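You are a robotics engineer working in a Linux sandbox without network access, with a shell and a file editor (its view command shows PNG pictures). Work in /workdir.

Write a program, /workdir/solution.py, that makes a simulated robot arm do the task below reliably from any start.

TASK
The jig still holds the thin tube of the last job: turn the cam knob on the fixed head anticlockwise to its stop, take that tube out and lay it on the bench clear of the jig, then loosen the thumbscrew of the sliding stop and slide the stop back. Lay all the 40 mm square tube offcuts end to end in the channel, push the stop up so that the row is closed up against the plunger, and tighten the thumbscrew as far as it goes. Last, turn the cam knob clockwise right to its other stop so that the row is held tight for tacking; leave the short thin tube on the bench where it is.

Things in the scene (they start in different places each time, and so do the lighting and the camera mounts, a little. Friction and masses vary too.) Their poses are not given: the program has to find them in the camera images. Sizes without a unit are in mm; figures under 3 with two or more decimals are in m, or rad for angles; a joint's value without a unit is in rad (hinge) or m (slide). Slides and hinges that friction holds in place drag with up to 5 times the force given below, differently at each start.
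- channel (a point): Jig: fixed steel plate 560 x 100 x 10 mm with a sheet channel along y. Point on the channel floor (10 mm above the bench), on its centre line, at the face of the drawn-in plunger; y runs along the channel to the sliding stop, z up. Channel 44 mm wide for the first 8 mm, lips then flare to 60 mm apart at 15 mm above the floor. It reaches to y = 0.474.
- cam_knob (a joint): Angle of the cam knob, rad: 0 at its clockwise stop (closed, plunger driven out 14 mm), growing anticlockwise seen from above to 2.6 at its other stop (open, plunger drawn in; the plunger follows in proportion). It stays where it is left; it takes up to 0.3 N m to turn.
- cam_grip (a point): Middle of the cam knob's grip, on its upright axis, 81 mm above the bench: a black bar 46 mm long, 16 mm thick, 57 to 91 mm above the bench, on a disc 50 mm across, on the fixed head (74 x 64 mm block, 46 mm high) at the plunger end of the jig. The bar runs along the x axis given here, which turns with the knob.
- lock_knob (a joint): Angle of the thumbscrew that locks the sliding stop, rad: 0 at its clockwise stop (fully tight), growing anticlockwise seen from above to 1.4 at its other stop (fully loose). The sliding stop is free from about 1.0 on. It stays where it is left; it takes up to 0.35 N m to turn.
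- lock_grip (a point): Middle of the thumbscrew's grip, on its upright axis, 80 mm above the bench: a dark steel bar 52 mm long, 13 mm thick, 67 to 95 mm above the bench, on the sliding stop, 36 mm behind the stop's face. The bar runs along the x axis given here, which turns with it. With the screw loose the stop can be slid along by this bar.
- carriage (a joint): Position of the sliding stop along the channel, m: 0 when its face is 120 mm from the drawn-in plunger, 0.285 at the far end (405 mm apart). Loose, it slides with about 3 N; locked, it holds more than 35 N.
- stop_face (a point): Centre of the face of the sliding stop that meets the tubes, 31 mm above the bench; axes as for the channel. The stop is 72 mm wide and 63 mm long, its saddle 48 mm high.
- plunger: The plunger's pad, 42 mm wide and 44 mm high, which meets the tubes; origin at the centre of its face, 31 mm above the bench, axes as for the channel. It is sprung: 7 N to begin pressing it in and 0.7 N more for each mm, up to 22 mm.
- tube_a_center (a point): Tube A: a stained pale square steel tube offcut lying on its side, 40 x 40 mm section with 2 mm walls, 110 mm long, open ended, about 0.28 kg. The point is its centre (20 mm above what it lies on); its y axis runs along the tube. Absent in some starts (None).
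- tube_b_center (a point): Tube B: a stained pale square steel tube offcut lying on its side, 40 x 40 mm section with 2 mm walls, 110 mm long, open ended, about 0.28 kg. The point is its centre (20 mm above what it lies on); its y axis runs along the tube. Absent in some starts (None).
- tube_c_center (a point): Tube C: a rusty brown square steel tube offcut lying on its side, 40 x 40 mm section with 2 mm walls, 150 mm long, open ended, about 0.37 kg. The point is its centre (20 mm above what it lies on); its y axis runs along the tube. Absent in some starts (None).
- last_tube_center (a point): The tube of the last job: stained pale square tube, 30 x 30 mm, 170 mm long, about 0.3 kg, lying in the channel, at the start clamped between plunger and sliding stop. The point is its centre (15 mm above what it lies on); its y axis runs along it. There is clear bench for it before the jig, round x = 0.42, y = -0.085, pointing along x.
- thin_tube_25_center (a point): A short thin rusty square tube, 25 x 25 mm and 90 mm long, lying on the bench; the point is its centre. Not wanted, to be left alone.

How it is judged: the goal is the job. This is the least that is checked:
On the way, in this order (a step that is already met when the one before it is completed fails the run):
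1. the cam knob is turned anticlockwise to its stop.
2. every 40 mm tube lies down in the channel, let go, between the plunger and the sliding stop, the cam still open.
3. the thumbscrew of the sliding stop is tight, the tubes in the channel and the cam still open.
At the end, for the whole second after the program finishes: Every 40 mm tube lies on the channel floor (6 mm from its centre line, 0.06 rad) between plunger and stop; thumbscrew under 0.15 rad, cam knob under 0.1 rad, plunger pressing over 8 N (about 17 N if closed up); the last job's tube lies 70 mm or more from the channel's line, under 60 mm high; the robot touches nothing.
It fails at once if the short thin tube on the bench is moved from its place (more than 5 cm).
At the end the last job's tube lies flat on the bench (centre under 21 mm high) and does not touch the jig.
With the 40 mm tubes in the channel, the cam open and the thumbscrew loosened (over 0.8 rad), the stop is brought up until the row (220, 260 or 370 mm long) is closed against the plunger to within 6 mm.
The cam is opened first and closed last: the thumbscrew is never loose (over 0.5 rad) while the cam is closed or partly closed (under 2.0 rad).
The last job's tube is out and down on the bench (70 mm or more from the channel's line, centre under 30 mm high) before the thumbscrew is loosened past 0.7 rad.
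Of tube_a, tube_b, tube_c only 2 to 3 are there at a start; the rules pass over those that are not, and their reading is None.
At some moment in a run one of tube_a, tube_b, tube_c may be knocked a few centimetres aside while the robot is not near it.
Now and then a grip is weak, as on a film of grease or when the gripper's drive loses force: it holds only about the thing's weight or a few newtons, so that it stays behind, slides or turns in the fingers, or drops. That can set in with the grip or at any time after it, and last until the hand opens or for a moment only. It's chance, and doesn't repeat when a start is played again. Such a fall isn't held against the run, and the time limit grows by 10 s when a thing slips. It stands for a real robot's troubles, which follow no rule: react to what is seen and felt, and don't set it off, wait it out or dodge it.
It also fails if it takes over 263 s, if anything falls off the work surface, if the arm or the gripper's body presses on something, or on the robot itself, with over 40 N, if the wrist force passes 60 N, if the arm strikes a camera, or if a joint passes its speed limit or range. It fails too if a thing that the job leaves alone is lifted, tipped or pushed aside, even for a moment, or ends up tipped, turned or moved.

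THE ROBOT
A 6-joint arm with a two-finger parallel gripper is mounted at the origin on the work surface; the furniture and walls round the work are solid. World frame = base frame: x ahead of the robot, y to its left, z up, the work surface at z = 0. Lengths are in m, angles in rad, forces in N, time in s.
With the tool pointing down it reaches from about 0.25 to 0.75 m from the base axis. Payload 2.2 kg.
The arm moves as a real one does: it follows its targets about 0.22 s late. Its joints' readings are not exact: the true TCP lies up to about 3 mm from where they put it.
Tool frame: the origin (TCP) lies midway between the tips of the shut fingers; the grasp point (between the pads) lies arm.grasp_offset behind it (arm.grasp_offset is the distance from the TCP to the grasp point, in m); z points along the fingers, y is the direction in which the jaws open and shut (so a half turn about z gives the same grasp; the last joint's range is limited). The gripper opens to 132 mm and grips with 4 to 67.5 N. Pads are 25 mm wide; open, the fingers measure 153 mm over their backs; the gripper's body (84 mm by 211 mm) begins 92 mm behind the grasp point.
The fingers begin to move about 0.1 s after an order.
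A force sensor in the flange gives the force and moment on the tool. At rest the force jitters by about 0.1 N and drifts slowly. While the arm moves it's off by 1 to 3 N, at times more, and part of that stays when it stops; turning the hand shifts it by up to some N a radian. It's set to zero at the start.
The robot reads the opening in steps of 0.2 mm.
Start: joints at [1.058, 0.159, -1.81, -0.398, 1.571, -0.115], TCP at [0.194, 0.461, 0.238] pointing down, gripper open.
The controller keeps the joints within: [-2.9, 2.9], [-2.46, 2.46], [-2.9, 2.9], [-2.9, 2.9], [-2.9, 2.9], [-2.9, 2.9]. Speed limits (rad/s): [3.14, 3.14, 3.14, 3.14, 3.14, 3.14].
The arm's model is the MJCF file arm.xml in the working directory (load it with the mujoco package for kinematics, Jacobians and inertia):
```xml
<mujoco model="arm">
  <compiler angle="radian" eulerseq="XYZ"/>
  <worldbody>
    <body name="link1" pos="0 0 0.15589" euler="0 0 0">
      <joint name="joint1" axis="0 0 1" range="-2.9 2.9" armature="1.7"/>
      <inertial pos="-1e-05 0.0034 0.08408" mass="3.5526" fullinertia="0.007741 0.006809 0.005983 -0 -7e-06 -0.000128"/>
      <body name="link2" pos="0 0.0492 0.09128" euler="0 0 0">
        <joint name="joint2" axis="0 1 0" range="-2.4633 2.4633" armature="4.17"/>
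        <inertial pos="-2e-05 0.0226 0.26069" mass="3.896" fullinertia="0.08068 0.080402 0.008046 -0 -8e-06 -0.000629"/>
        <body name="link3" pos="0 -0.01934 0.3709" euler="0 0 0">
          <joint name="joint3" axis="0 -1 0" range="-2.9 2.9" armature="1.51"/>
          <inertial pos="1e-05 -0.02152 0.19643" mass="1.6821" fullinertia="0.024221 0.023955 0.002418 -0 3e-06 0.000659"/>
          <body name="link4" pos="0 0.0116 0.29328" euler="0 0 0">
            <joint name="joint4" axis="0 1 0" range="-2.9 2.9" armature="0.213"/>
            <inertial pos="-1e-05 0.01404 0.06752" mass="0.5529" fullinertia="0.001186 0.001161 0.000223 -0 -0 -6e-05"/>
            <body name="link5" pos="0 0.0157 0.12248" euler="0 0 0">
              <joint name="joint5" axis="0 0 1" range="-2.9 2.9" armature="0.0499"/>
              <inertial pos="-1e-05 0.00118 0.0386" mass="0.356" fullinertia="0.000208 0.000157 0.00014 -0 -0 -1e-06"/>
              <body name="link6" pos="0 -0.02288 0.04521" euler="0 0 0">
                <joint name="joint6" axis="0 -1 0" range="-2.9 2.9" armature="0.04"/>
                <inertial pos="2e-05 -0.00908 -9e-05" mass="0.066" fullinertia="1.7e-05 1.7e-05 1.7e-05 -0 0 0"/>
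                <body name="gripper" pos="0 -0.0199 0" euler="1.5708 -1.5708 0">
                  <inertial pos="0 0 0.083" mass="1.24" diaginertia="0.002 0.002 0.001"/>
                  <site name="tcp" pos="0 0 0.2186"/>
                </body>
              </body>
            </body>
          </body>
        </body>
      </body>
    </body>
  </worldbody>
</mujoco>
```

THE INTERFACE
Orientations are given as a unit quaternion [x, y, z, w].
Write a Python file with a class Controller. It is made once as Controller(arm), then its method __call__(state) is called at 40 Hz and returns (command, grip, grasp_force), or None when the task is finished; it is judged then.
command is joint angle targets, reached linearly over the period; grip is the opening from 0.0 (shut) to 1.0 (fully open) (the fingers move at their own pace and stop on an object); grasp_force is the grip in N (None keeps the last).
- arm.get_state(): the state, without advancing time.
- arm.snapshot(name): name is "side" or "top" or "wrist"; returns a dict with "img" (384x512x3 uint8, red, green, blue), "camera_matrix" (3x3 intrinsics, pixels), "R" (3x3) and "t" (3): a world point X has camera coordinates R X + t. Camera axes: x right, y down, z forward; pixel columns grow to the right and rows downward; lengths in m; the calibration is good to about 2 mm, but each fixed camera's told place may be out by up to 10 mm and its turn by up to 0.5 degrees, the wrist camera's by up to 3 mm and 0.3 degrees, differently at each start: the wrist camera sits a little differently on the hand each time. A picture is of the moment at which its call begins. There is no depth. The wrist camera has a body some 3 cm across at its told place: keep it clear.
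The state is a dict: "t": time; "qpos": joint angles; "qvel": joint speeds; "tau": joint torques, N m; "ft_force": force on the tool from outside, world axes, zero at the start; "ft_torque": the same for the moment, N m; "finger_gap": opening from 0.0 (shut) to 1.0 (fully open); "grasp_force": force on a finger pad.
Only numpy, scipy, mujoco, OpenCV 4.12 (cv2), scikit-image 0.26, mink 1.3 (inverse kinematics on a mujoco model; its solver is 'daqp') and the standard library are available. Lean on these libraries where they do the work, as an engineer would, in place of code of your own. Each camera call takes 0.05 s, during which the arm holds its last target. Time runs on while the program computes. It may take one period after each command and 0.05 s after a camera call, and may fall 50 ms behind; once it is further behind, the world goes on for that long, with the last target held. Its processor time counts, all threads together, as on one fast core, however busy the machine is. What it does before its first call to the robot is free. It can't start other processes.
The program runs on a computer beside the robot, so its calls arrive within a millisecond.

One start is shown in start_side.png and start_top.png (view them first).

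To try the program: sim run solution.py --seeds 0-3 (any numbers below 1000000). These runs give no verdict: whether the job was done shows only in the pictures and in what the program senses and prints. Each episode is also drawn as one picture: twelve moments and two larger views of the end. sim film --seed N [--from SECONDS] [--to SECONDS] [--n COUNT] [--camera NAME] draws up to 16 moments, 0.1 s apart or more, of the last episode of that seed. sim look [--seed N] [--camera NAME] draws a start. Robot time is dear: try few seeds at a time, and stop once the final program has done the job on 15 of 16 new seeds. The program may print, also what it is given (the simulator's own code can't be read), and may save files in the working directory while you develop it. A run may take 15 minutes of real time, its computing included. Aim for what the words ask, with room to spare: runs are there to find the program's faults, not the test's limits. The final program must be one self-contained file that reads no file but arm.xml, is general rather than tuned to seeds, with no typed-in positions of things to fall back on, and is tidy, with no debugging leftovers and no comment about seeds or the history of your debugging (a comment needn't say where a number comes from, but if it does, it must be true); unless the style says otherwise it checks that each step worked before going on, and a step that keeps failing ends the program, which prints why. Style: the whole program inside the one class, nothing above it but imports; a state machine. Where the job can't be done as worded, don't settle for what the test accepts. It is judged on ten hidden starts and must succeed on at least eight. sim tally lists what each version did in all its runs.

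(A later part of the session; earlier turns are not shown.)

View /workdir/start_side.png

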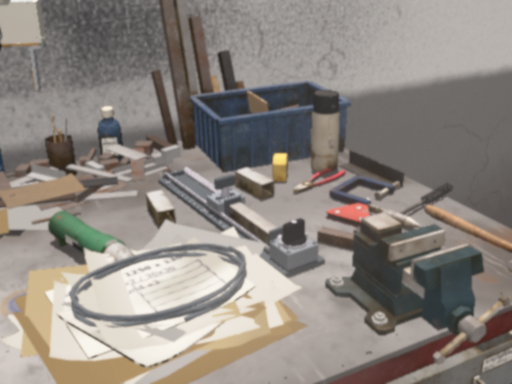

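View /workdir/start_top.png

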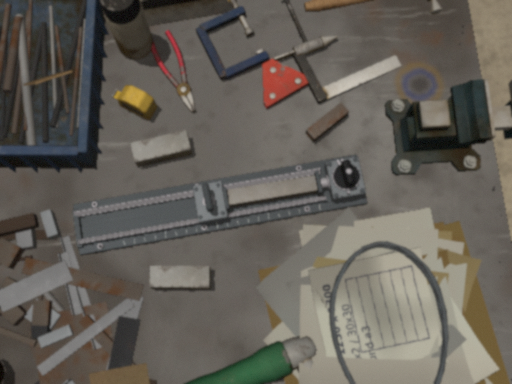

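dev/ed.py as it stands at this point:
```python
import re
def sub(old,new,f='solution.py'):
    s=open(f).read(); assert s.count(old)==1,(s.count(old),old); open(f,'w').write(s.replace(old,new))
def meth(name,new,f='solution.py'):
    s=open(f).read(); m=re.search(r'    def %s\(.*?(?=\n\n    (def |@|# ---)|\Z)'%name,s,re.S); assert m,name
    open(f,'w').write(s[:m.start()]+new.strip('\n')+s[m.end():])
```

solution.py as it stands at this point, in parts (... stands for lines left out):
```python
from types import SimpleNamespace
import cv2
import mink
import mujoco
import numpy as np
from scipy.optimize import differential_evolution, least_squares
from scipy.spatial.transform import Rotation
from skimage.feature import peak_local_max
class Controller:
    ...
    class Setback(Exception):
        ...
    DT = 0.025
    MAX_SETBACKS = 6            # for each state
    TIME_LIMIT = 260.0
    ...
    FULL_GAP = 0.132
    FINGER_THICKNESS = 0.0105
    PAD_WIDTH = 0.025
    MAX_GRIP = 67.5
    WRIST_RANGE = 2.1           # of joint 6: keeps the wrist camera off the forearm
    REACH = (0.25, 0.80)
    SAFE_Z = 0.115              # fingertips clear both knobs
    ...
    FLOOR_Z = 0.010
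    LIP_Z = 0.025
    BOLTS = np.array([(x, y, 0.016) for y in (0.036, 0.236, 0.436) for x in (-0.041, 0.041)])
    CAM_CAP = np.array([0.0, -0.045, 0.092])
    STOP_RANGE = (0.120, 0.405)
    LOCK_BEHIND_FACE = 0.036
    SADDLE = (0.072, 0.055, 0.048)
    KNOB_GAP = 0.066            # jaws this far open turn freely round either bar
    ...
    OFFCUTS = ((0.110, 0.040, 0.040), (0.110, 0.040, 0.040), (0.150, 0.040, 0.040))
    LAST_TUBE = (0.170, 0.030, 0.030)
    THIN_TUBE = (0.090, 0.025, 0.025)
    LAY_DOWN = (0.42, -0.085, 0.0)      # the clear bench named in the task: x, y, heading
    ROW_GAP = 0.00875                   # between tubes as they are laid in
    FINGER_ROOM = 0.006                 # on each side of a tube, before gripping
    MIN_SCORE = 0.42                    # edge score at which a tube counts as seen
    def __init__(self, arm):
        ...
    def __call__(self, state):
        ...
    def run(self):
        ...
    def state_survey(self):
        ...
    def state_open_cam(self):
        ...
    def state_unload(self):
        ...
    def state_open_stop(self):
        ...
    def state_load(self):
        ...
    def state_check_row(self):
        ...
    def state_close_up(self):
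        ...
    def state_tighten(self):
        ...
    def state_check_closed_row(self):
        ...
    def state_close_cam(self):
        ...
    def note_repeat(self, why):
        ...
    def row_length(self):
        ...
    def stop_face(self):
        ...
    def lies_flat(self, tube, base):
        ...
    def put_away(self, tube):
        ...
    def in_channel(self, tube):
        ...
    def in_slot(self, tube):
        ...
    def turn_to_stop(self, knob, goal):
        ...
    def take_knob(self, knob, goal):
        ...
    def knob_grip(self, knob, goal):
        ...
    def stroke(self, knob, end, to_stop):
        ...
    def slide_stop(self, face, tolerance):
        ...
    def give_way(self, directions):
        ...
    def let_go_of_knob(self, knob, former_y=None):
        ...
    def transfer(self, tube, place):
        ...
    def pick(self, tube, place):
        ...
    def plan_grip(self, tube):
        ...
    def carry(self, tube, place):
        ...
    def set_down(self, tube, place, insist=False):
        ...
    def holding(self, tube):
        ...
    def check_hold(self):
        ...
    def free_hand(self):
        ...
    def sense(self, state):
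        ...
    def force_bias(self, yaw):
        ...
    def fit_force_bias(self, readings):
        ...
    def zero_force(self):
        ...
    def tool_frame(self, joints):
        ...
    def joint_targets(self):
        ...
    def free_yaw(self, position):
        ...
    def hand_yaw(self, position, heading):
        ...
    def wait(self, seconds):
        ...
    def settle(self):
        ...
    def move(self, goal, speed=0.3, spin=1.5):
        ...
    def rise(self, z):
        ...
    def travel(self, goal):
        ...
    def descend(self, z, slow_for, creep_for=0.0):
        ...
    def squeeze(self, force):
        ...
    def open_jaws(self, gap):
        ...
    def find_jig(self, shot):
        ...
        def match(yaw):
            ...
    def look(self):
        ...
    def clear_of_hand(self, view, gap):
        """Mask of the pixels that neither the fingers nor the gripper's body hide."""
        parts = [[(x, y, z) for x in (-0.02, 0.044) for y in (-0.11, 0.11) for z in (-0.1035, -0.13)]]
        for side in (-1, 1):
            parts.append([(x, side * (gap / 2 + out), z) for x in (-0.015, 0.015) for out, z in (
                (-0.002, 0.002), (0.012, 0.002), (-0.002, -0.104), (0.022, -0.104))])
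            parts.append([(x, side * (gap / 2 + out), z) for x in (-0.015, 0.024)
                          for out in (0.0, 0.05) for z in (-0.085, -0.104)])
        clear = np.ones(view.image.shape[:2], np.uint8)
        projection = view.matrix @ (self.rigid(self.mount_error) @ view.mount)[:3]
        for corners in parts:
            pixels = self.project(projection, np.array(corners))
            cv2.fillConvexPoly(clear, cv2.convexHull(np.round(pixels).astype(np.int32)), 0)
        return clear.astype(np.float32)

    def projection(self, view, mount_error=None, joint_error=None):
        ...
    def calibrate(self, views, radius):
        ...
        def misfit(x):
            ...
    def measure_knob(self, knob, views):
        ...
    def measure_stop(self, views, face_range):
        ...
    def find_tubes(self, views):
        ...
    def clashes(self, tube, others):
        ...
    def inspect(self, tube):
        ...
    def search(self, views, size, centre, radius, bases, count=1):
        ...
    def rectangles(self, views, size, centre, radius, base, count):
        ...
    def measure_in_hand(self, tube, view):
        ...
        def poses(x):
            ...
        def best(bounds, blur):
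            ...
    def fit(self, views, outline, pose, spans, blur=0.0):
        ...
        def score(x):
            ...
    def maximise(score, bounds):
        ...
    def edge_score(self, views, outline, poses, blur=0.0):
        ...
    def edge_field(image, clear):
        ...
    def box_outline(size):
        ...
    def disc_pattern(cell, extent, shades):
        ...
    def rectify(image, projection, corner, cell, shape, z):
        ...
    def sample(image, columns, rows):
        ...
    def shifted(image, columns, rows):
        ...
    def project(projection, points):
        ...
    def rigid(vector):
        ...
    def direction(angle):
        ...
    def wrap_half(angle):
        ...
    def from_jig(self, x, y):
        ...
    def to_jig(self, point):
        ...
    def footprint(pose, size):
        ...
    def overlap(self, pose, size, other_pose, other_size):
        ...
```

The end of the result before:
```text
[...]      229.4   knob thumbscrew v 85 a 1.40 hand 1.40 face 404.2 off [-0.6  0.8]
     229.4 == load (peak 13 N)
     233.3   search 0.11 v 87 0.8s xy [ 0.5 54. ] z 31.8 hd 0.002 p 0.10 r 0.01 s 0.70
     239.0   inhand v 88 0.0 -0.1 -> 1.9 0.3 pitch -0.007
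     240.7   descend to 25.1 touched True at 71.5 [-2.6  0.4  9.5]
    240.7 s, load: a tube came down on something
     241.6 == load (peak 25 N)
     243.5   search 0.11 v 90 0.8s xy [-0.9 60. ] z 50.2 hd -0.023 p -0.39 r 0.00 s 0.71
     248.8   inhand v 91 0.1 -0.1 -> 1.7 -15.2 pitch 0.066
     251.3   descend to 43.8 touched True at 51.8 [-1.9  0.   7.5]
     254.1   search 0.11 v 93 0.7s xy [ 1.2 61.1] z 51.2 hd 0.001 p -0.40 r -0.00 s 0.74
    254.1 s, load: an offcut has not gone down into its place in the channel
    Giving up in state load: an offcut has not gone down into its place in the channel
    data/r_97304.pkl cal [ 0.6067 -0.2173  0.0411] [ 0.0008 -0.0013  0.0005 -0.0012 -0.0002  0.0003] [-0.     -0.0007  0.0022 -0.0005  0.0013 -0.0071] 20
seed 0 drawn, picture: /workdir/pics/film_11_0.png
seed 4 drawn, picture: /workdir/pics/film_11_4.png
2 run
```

```bash
cd /workdir; cat > dev/off.py <<'E'
import sys,pickle,glob,cv2,numpy as np,time
from types import SimpleNamespace
sys.path.insert(0,'.');from solution import Controller
np.set_printoptions(precision=3,suppress=True,linewidth=170)
def load(f):
    r=pickle.load(open(f,'rb'));c=Controller(None);c.jig,c.mount_error,c.joint_error=r['cal'];V=[]
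    for d in r['views']:
        v=SimpleNamespace(**d);v.clear=c.clear_of_hand(v,v.gap);v.edges=c.edge_field(v.image,v.clear);V.append(v)
    return c,V,r
def draw(c,v,size=None,pose=None,k=2,img=None,col=(0,0,255)):
    from scipy.spatial.transform import Rotation
    if img is None: img=cv2.resize((v.image[:,:,::-1]*(.75+.25*v.clear[...,None])).astype('u1'),None,fx=k,fy=k,interpolation=cv2.INTER_CUBIC)
    if size is not None:
        p=c.box_outline(size)[0];p=p[p[:,2]>size[2]/2-1e-6]
        for u in c.project(c.projection(v),Rotation.from_euler('ZYX',pose[3:]).apply(p)+pose[:3]): cv2.circle(img,tuple(np.round((u+.5)*k-.5).astype(int)),1,col,-1)
    return img
def grid(ims,n,f='m.png'):
    ims=list(ims)
    while len(ims)%n: ims.append(ims[0]*0)
    cv2.imwrite(f,np.vstack([np.hstack(ims[i:i+n]) for i in range(0,len(ims),n)]))
def jp(s,p): return 'xy %s z %.1f hd %.3f p %.2f r %.2f'%(np.round(s.to_jig(p)*1000,1),p[2]*1000,s.wrap_half(p[3]-s.jig[2]-np.pi/2),p[4],p[5])
E
python3 - <<'E'
import sys;sys.path.insert(0,'dev')
from off import *
c,V,r=load('data/r_97304.pkl');ims=[]
for call in r['calls']:
    if call[0]=='search' and call[1][-1] in (11,20,28,47):
        for i in call[1]: ims.append(draw(c,V[i],call[2],call[5][0][0])[:580,250:850])
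for i in (12,18,21,63): ims.append(draw(c,V[i])[:580,250:850])
grid(ims,4)
E
sim film --seed 4 --from 57 --to 60.5 --n 8 --camera side
```

View /workdir/m.png

```text
picture: /workdir/pics/part_0_4.png
```

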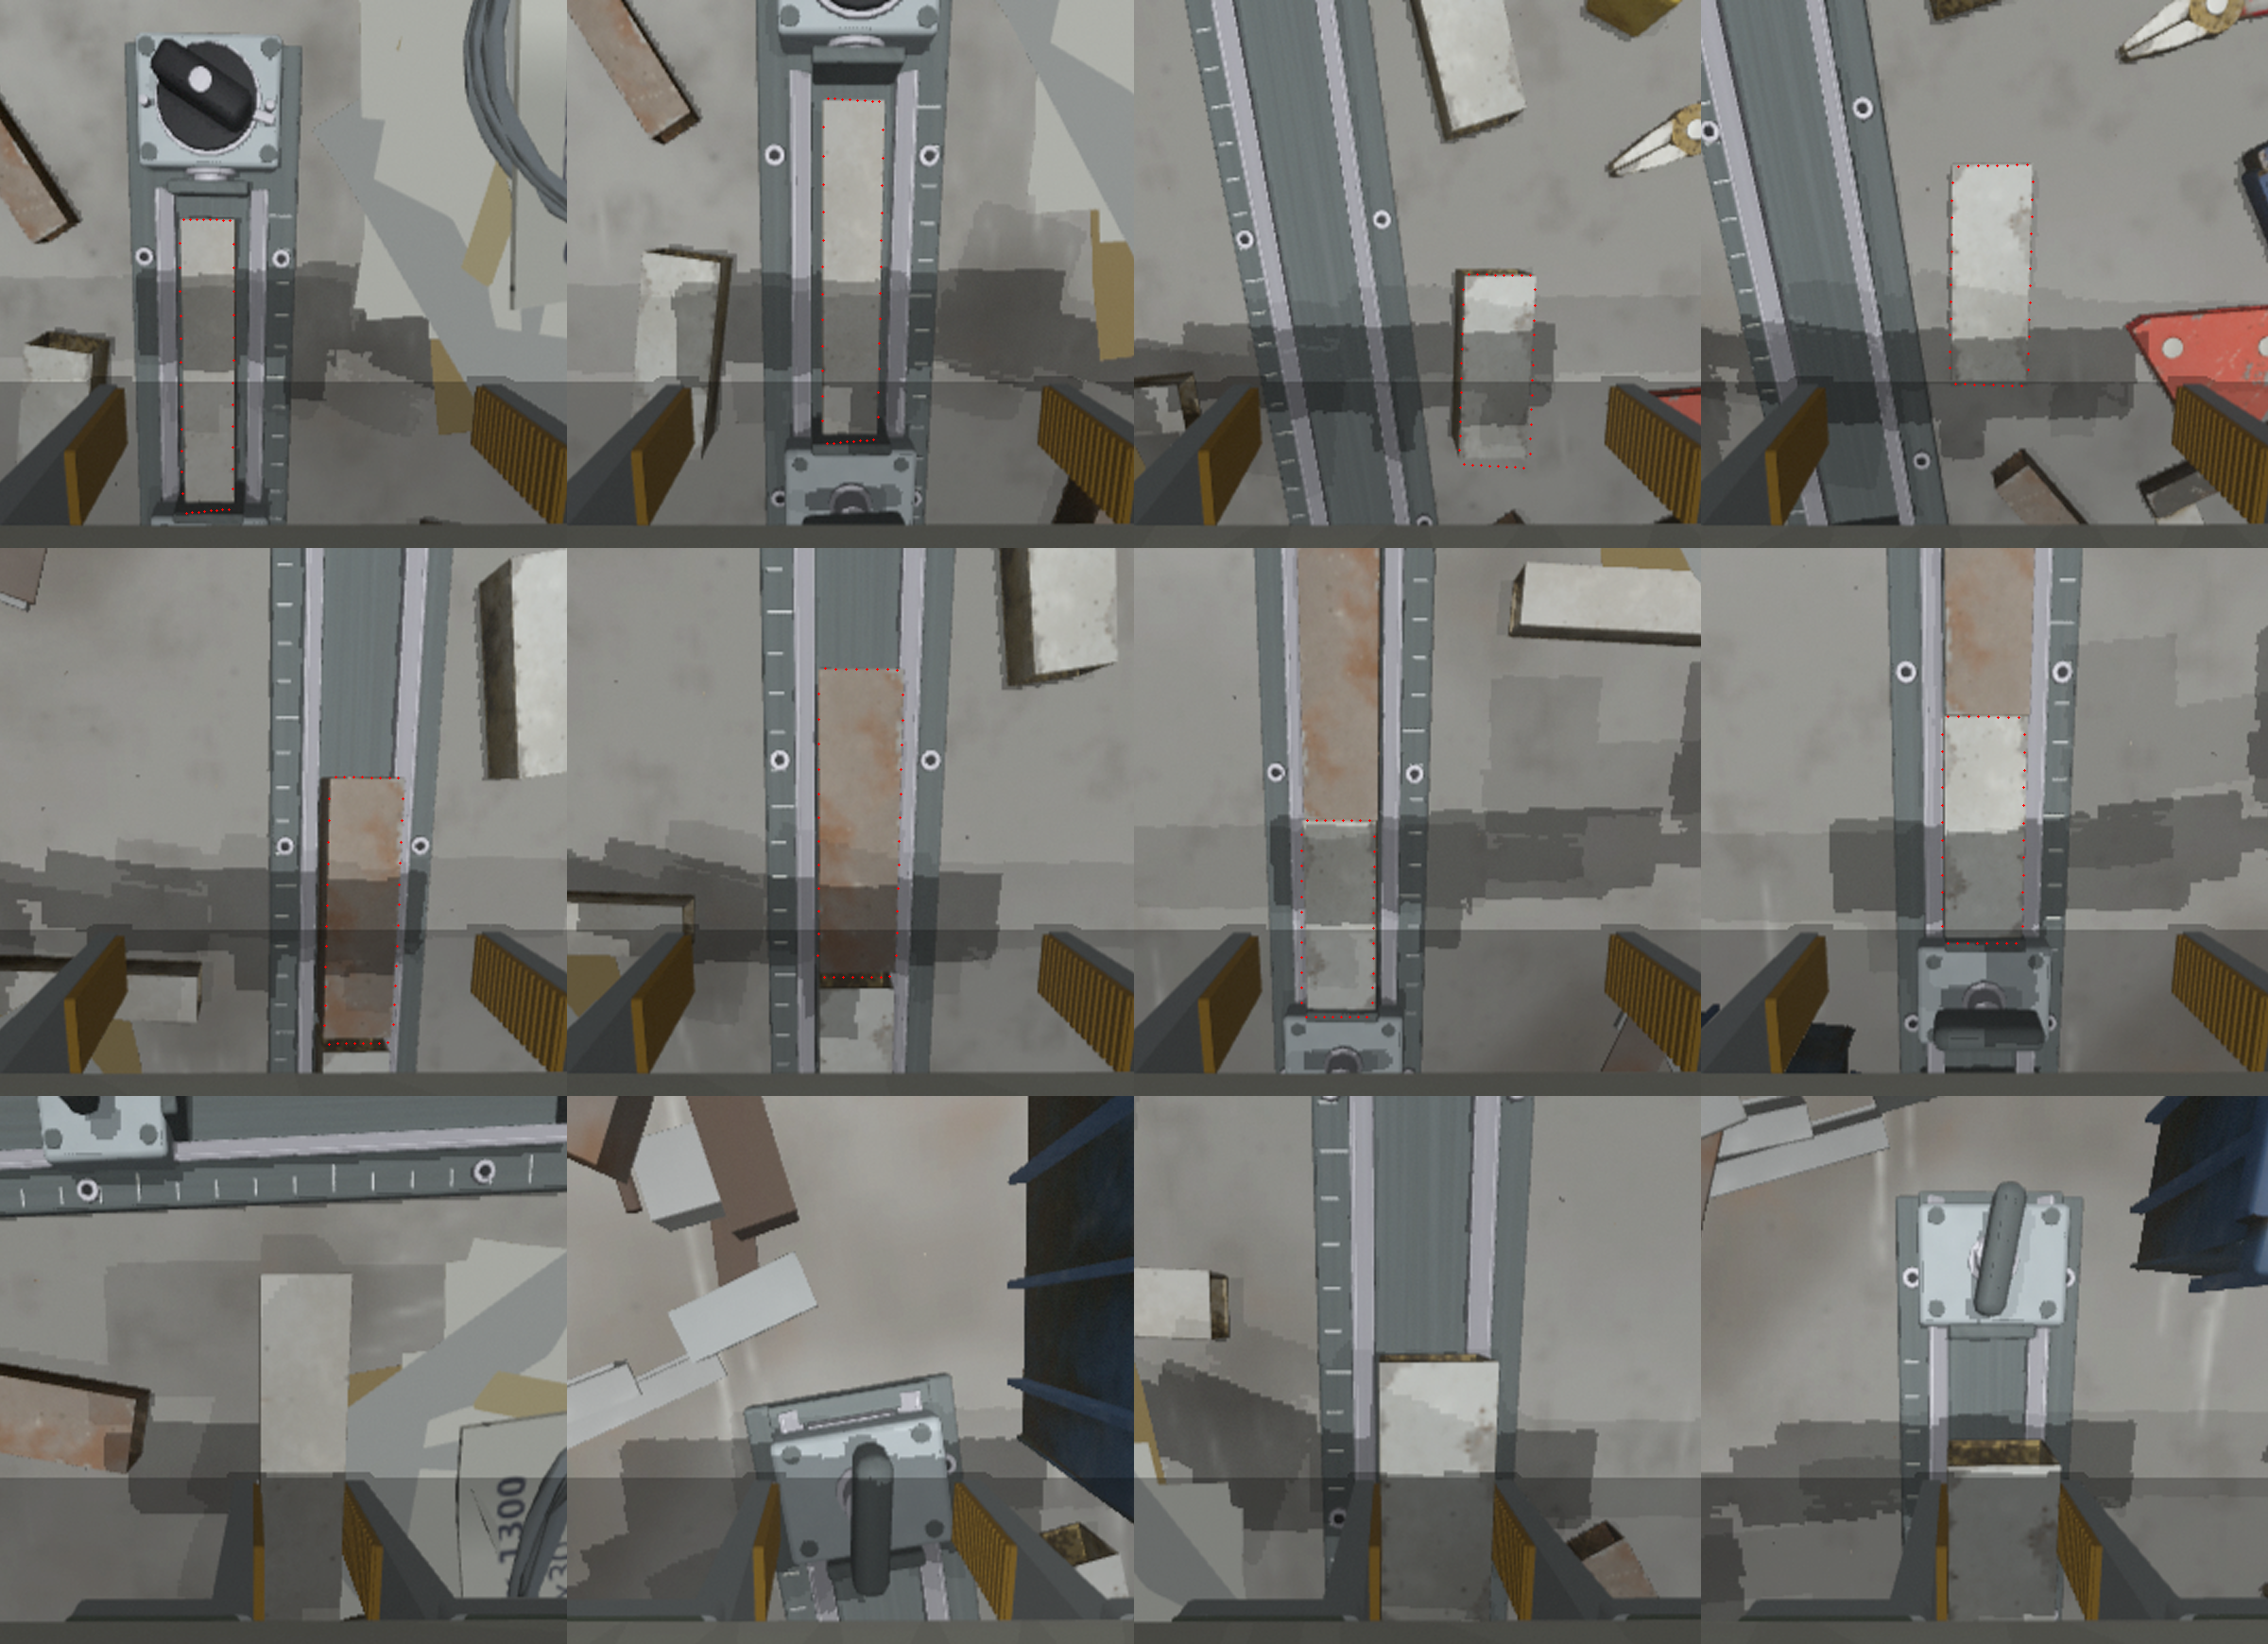

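```bash
cd /workdir; python3 - <<'E'
import sys;sys.path.insert(0,'dev')
from ed import *
sub("""[[(x, y, z) for x in (-0.02, 0.044) for y in (-0.11, 0.11) for z in (-0.1035, -0.13)]]""","""[[(x, y, -0.1035) for x in (-0.06, 0.016) for y in (-0.13, 0.13)]]""")
sub("""            parts.append([(x, side * (gap / 2 + out), z) for x in (-0.015, 0.024)
                          for out in (0.0, 0.05) for z in (-0.085, -0.104)])
""","")
E
cat > dev/re.py <<'E'
import sys;sys.path.insert(0,'dev')
from off import *
c,V,r=load(sys.argv[1]);ims=[]
for call in r['calls']:
    vs=[V[i] for i in call[1]]
    if call[0]=='search':
        f=c.search(vs,call[2],*call[3],**call[4]); print(call[1][-1],call[2][0],' | '.join(jp(c,x.pose)+' s %.2f'%x.score for x in f[:3]))
    if call[0]=='hand':
        t=SimpleNamespace(size=call[2],ahead=call[3],above=call[4]);c.hand=call[5];p=c.measure_in_hand(t,vs[0]);print(call[1],'inhand %.1f %.1f -> %.1f %.1f %.3f'%(call[3]*1e3,call[4]*1e3,t.ahead*1e3,t.above*1e3,p))
    if call[0]=='knob':
        k=c.cam if 'cam' in call[2] else c.lock; k.y=call[3]; c.sightings=[]; c.measure_knob(k,vs); print(call[1],call[2],'%.2f -> %.2f  y %.1f -> %.1f'%(call[4],k.angle,call[3]*1e3,k.y*1e3))
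grid([draw(c,V[i]) for i in (11,18,21,0)],2)
E
mv dev/re.py dev/replay.py; python3 dev/replay.py data/r_97304.pkl
```

View /workdir/m.png

View /workdir/pics/part_0_4.png

```text
5 0.17 xy [ 0.6 98.4] z 25.0 hd 0.005 p 0.00 r 0.00 s 0.66
5 0.11 xy [ 96.7 332.8] z 20.0 hd 0.141 p 0.00 r 0.00 s 0.71 | xy [ 94.8 142.3] z 20.0 hd -0.138 p 0.00 r 0.00 s 0.62 | xy [-147.6  295.2] z 20.0 hd -0.223 p 0.00 r 0.00 s 0.47
5 0.15 xy [-148.2  293.3] z 20.0 hd -0.222 p 0.00 r 0.00 s 0.67
5 0.09 xy [116.9 -15.4] z 12.5 hd 0.557 p 0.00 r 0.00 s 0.68
[6] cam knob 0.31 -> 0.29  y -45.0 -> -45.0
[7] cam knob 0.28 -> 0.28  y -45.0 -> -45.0
[8] cam knob 1.59 -> 1.55  y -45.0 -> -45.0
[9] cam knob 2.60 -> 2.59  y -45.0 -> -45.0
11 0.17 xy [-0.1 98.6] z 25.6 hd 0.006 p -0.00 r 0.07 s 0.80 | xy [-0.  98.6] z 25.6 hd 0.006 p -0.00 r 0.07 s 0.79 | xy [ 0.9 98.6] z 25.0 hd 0.004 p 0.00 r 0.00 s 0.79
[12] inhand -0.1 4.0 -> 26.5 -12.1 -0.145
14 0.17 xy [-180.   145.9] z 14.3 hd 1.534 p 0.00 r 0.00 s 0.66 | xy [-180.1  145.9] z 15.0 hd 1.534 p 0.00 r 0.00 s 0.65 | xy [-116.3  143.5] z 14.7 hd 1.553 p -0.20 r -0.00 s 0.43
[15] thumbscrew 0.15 -> 0.16  y 218.6 -> 218.6
[16] thumbscrew 0.14 -> 0.14  y 218.6 -> 218.8
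[17] thumbscrew 1.40 -> 1.40  y 218.4 -> 218.4
[18] thumbscrew 1.40 -> 1.40  y 440.2 -> 440.2
20 0.11 xy [ 94.9 142. ] z 18.3 hd -0.140 p 0.02 r 0.00 s 0.68 | xy [ 94.8 142.4] z 20.0 hd -0.139 p 0.00 r 0.00 s 0.67 | xy [ 96.6 140. ] z 24.8 hd -0.151 p 0.13 r -0.13 s 0.57
[21] inhand -0.0 -0.1 -> 1.8 -0.7 0.072
23 0.11 xy [ 0.9 63. ] z 30.7 hd 0.012 p 0.01 r -0.00 s 0.76 | xy [ 0.9 62.9] z 30.0 hd 0.013 p 0.00 r 0.00 s 0.75 | xy [ 0.9 62.7] z 29.7 hd 0.013 p 0.01 r 0.00 s 0.75
25 0.15 xy [-147.3  293.6] z 18.3 hd -0.227 p 0.06 r -0.01 s 0.68 | xy [-147.6  293. ] z 20.0 hd -0.224 p 0.00 r 0.00 s 0.64
[26] inhand -0.2 -0.0 -> -0.1 -1.4 -0.011
28 0.15 xy [  0.6 201.5] z 29.0 hd 0.001 p 0.02 r 0.01 s 0.76 | xy [  0.6 201.4] z 28.6 hd 0.001 p 0.04 r 0.00 s 0.75 | xy [  0.6 201.6] z 30.0 hd 0.002 p 0.00 r 0.00 s 0.73
30 0.15 xy [  0.4 201.8] z 29.5 hd 0.001 p 0.02 r 0.01 s 0.74 | xy [  0.4 201.7] z 29.6 hd -0.000 p 0.02 r 0.00 s 0.74 | xy [  0.4 201.8] z 30.0 hd 0.001 p 0.00 r 0.00 s 0.73
32 0.11 xy [ 96.6 333.1] z 20.0 hd 0.145 p 0.00 r 0.00 s 0.72 | xy [ 97.  332.5] z 18.5 hd 0.144 p 0.02 r -0.01 s 0.71
[33] inhand 0.1 -0.1 -> 0.5 1.9 0.002
35 0.11 xy [  0.7 341. ] z 30.4 hd 0.002 p 0.01 r 0.00 s 0.73 | xy [  0.7 341.1] z 30.0 hd 0.002 p 0.00 r 0.00 s 0.72 | xy [  0.9 340.1] z 28.8 hd -0.008 p 0.09 r 0.00 s 0.68
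37 0.11 xy [ 0.9 62.7] z 30.2 hd 0.010 p 0.01 r 0.01 s 0.73 | xy [ 1. 63.] z 30.0 hd 0.011 p 0.00 r 0.00 s 0.72 | xy [ 1.1 61.8] z 28.9 hd 0.004 p 0.09 r 0.00 s 0.67
39 0.15 xy [  0.4 202. ] z 30.3 hd 0.000 p 0.02 r 0.00 s 0.75 | xy [  0.6 201.7] z 29.7 hd 0.000 p 0.01 r -0.00 s 0.74 | xy [  0.5 201.8] z 30.0 hd 0.003 p 0.00 r 0.00 s 0.74
41 0.11 xy [  1.1 340.8] z 29.0 hd -0.002 p 0.01 r 0.00 s 0.73 | xy [  1.1 340.8] z 29.1 hd -0.002 p 0.01 r 0.00 s 0.73 | xy [  1.1 340.9] z 30.0 hd -0.001 p 0.00 r 0.00 s 0.72
[42] thumbscrew 1.40 -> 1.40  y 440.0 -> 440.2
[43] thumbscrew 1.40 -> 1.40  y 440.2 -> 440.2
[44] thumbscrew 1.40 -> 1.40  y 405.5 -> 405.5
[45] thumbscrew 0.08 -> 0.10  y 405.9 -> 405.7
47 0.11 xy [  0.3 317.6] z 27.2 hd 0.012 p -0.09 r 0.07 s 0.62 | xy [  1.8 317.7] z 26.7 hd 0.013 p -0.09 r -0.01 s 0.62 | xy [  1.6 316.3] z 30.0 hd 0.005 p 0.00 r 0.00 s 0.62
49 0.15 xy [  1. 186.] z 30.3 hd -0.004 p -0.02 r -0.02 s 0.71 | xy [  1.  185.7] z 31.2 hd -0.002 p -0.01 r -0.02 s 0.71 | xy [  0.6 185.9] z 30.0 hd -0.005 p 0.00 r 0.00 s 0.68
51 0.11 xy [-0.2 56.2] z 29.5 hd 0.009 p -0.01 r 0.06 s 0.64 | xy [ 1. 56.] z 30.0 hd 0.004 p 0.00 r 0.00 s 0.61 | xy [ 2.2 57.2] z 27.1 hd 0.016 p -0.13 r -0.06 s 0.60
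[52] thumbscrew 0.10 -> 0.10  y 405.7 -> 405.7
[53] thumbscrew 0.08 -> 0.10  y 405.9 -> 405.9
[54] thumbscrew 1.40 -> 1.40  y 405.5 -> 405.5
[55] thumbscrew 1.40 -> 1.40  y 440.3 -> 440.3
57 0.11 xy [ 0.4 55.8] z 30.0 hd -0.002 p 0.00 r 0.00 s 0.71 | xy [ 0.4 56.4] z 31.3 hd 0.004 p -0.02 r 0.00 s 0.69 | xy [ 0.5 55.3] z 28.7 hd -0.000 p 0.05 r 0.00 s 0.67
59 0.15 xy [  0.1 186.5] z 31.2 hd -0.005 p 0.01 r 0.01 s 0.72 | xy [  0.  186.3] z 30.7 hd -0.006 p 0.02 r 0.01 s 0.72 | xy [  0.3 186.1] z 30.0 hd 0.000 p 0.00 r 0.00 s 0.68
[60] inhand -0.0 -0.1 -> -0.7 -2.1 0.018
62 0.11 xy [ -0.2 315.4] z 33.4 hd -0.016 p 0.09 r 0.02 s 0.61 | xy [  1.3 347.9] z 50.4 hd -0.001 p -0.01 r -0.13 s 0.58 | xy [  1.2 347.9] z 50.5 hd 0.003 p -0.00 r -0.12 s 0.58
[63] inhand -0.1 -0.2 -> 12.3 -16.3 0.373
65 0.11 xy [ -0.1 335.8] z 29.2 hd -0.004 p 0.01 r 0.00 s 0.72 | xy [ -0.2 336. ] z 30.0 hd -0.005 p 0.00 r 0.00 s 0.72 | xy [  2.4 335.6] z 29.3 hd -0.006 p 0.02 r -0.13 s 0.71
67 0.11 xy [ 0.5 56.1] z 30.0 hd -0.002 p 0.00 r 0.00 s 0.72 | xy [ 0.2 56. ] z 29.6 hd -0.002 p 0.01 r 0.01 s 0.72 | xy [ 0.4 55.9] z 28.6 hd -0.004 p 0.03 r 0.00 s 0.72
69 0.15 xy [ -0.6 196.7] z 30.1 hd -0.007 p 0.04 r 0.01 s 0.76 | xy [ -0.4 196.8] z 30.2 hd -0.007 p 0.04 r -0.00 s 0.76 | xy [ -0.2 196.5] z 29.0 hd -0.009 p 0.06 r -0.01 s 0.76
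71 0.11 xy [ -0.3 335.7] z 29.6 hd -0.006 p 0.01 r -0.00 s 0.73 | xy [ -0.3 335.8] z 30.0 hd -0.005 p 0.00 r 0.00 s 0.73 | xy [ -0.3 335.9] z 30.0 hd -0.003 p -0.01 r 0.00 s 0.73
[72] thumbscrew 1.40 -> 1.40  y 440.3 -> 440.3
[73] thumbscrew 1.40 -> 1.40  y 440.3 -> 440.3
[74] thumbscrew 1.40 -> 1.40  y 405.6 -> 405.6
[75] thumbscrew 0.08 -> 0.09  y 406.0 -> 406.0
77 0.11 xy [  0.5 316.3] z 30.0 hd 0.004 p 0.00 r 0.00 s 0.61 | xy [  1.4 318. ] z 31.6 hd 0.008 p -0.10 r -0.07 s 0.61 | xy [  0.6 318. ] z 33.0 hd 0.009 p -0.08 r -0.02 s 0.60
79 0.15 xy [  0.2 186.3] z 31.0 hd -0.001 p -0.02 r -0.02 s 0.70 | xy [  1.4 186. ] z 30.9 hd 0.000 p -0.02 r -0.08 s 0.70 | xy [ -0.1 186.2] z 30.0 hd -0.002 p 0.00 r 0.00 s 0.66
81 0.11 xy [-0.5 55.7] z 31.4 hd -0.001 p 0.04 r 0.06 s 0.68 | xy [-0.6 55.7] z 31.2 hd 0.004 p 0.03 r 0.05 s 0.68 | xy [ 0.6 56.2] z 30.0 hd 0.000 p 0.00 r 0.00 s 0.65
[82] thumbscrew 0.10 -> 0.10  y 405.8 -> 406.0
[83] thumbscrew 0.08 -> 0.08  y 406.0 -> 406.0
[84] thumbscrew 1.40 -> 1.40  y 406.0 -> 406.0
[85] thumbscrew 1.40 -> 1.40  y 440.2 -> 440.2
87 0.11 xy [ 0.5 55.3] z 28.1 hd 0.002 p 0.02 r 0.01 s 0.72 | xy [ 0.5 54.9] z 28.0 hd 0.001 p 0.05 r 0.01 s 0.69 | xy [ 0.6 55.9] z 30.0 hd 0.004 p 0.00 r 0.00 s 0.68
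[88] inhand 0.0 -0.1 -> 1.9 0.9 -0.005
90 0.11 xy [-1. 60.] z 49.9 hd -0.023 p -0.39 r 0.00 s 0.74 | xy [-2.8 60.8] z 45.1 hd -0.024 p 0.21 r 0.00 s 0.52 | xy [-2.8 60.7] z 45.1 hd -0.023 p 0.21 r -0.01 s 0.52
[91] inhand 0.1 -0.1 -> 1.7 -15.7 0.065
93 0.11 xy [ 1.3 61.2] z 50.9 hd 0.000 p -0.40 r 0.00 s 0.74 | xy [ 1.2 58.6] z 52.1 hd -0.008 p -0.33 r -0.01 s 0.65 | xy [ 2.9 61.8] z 44.4 hd -0.005 p 0.18 r -0.10 s 0.49
```

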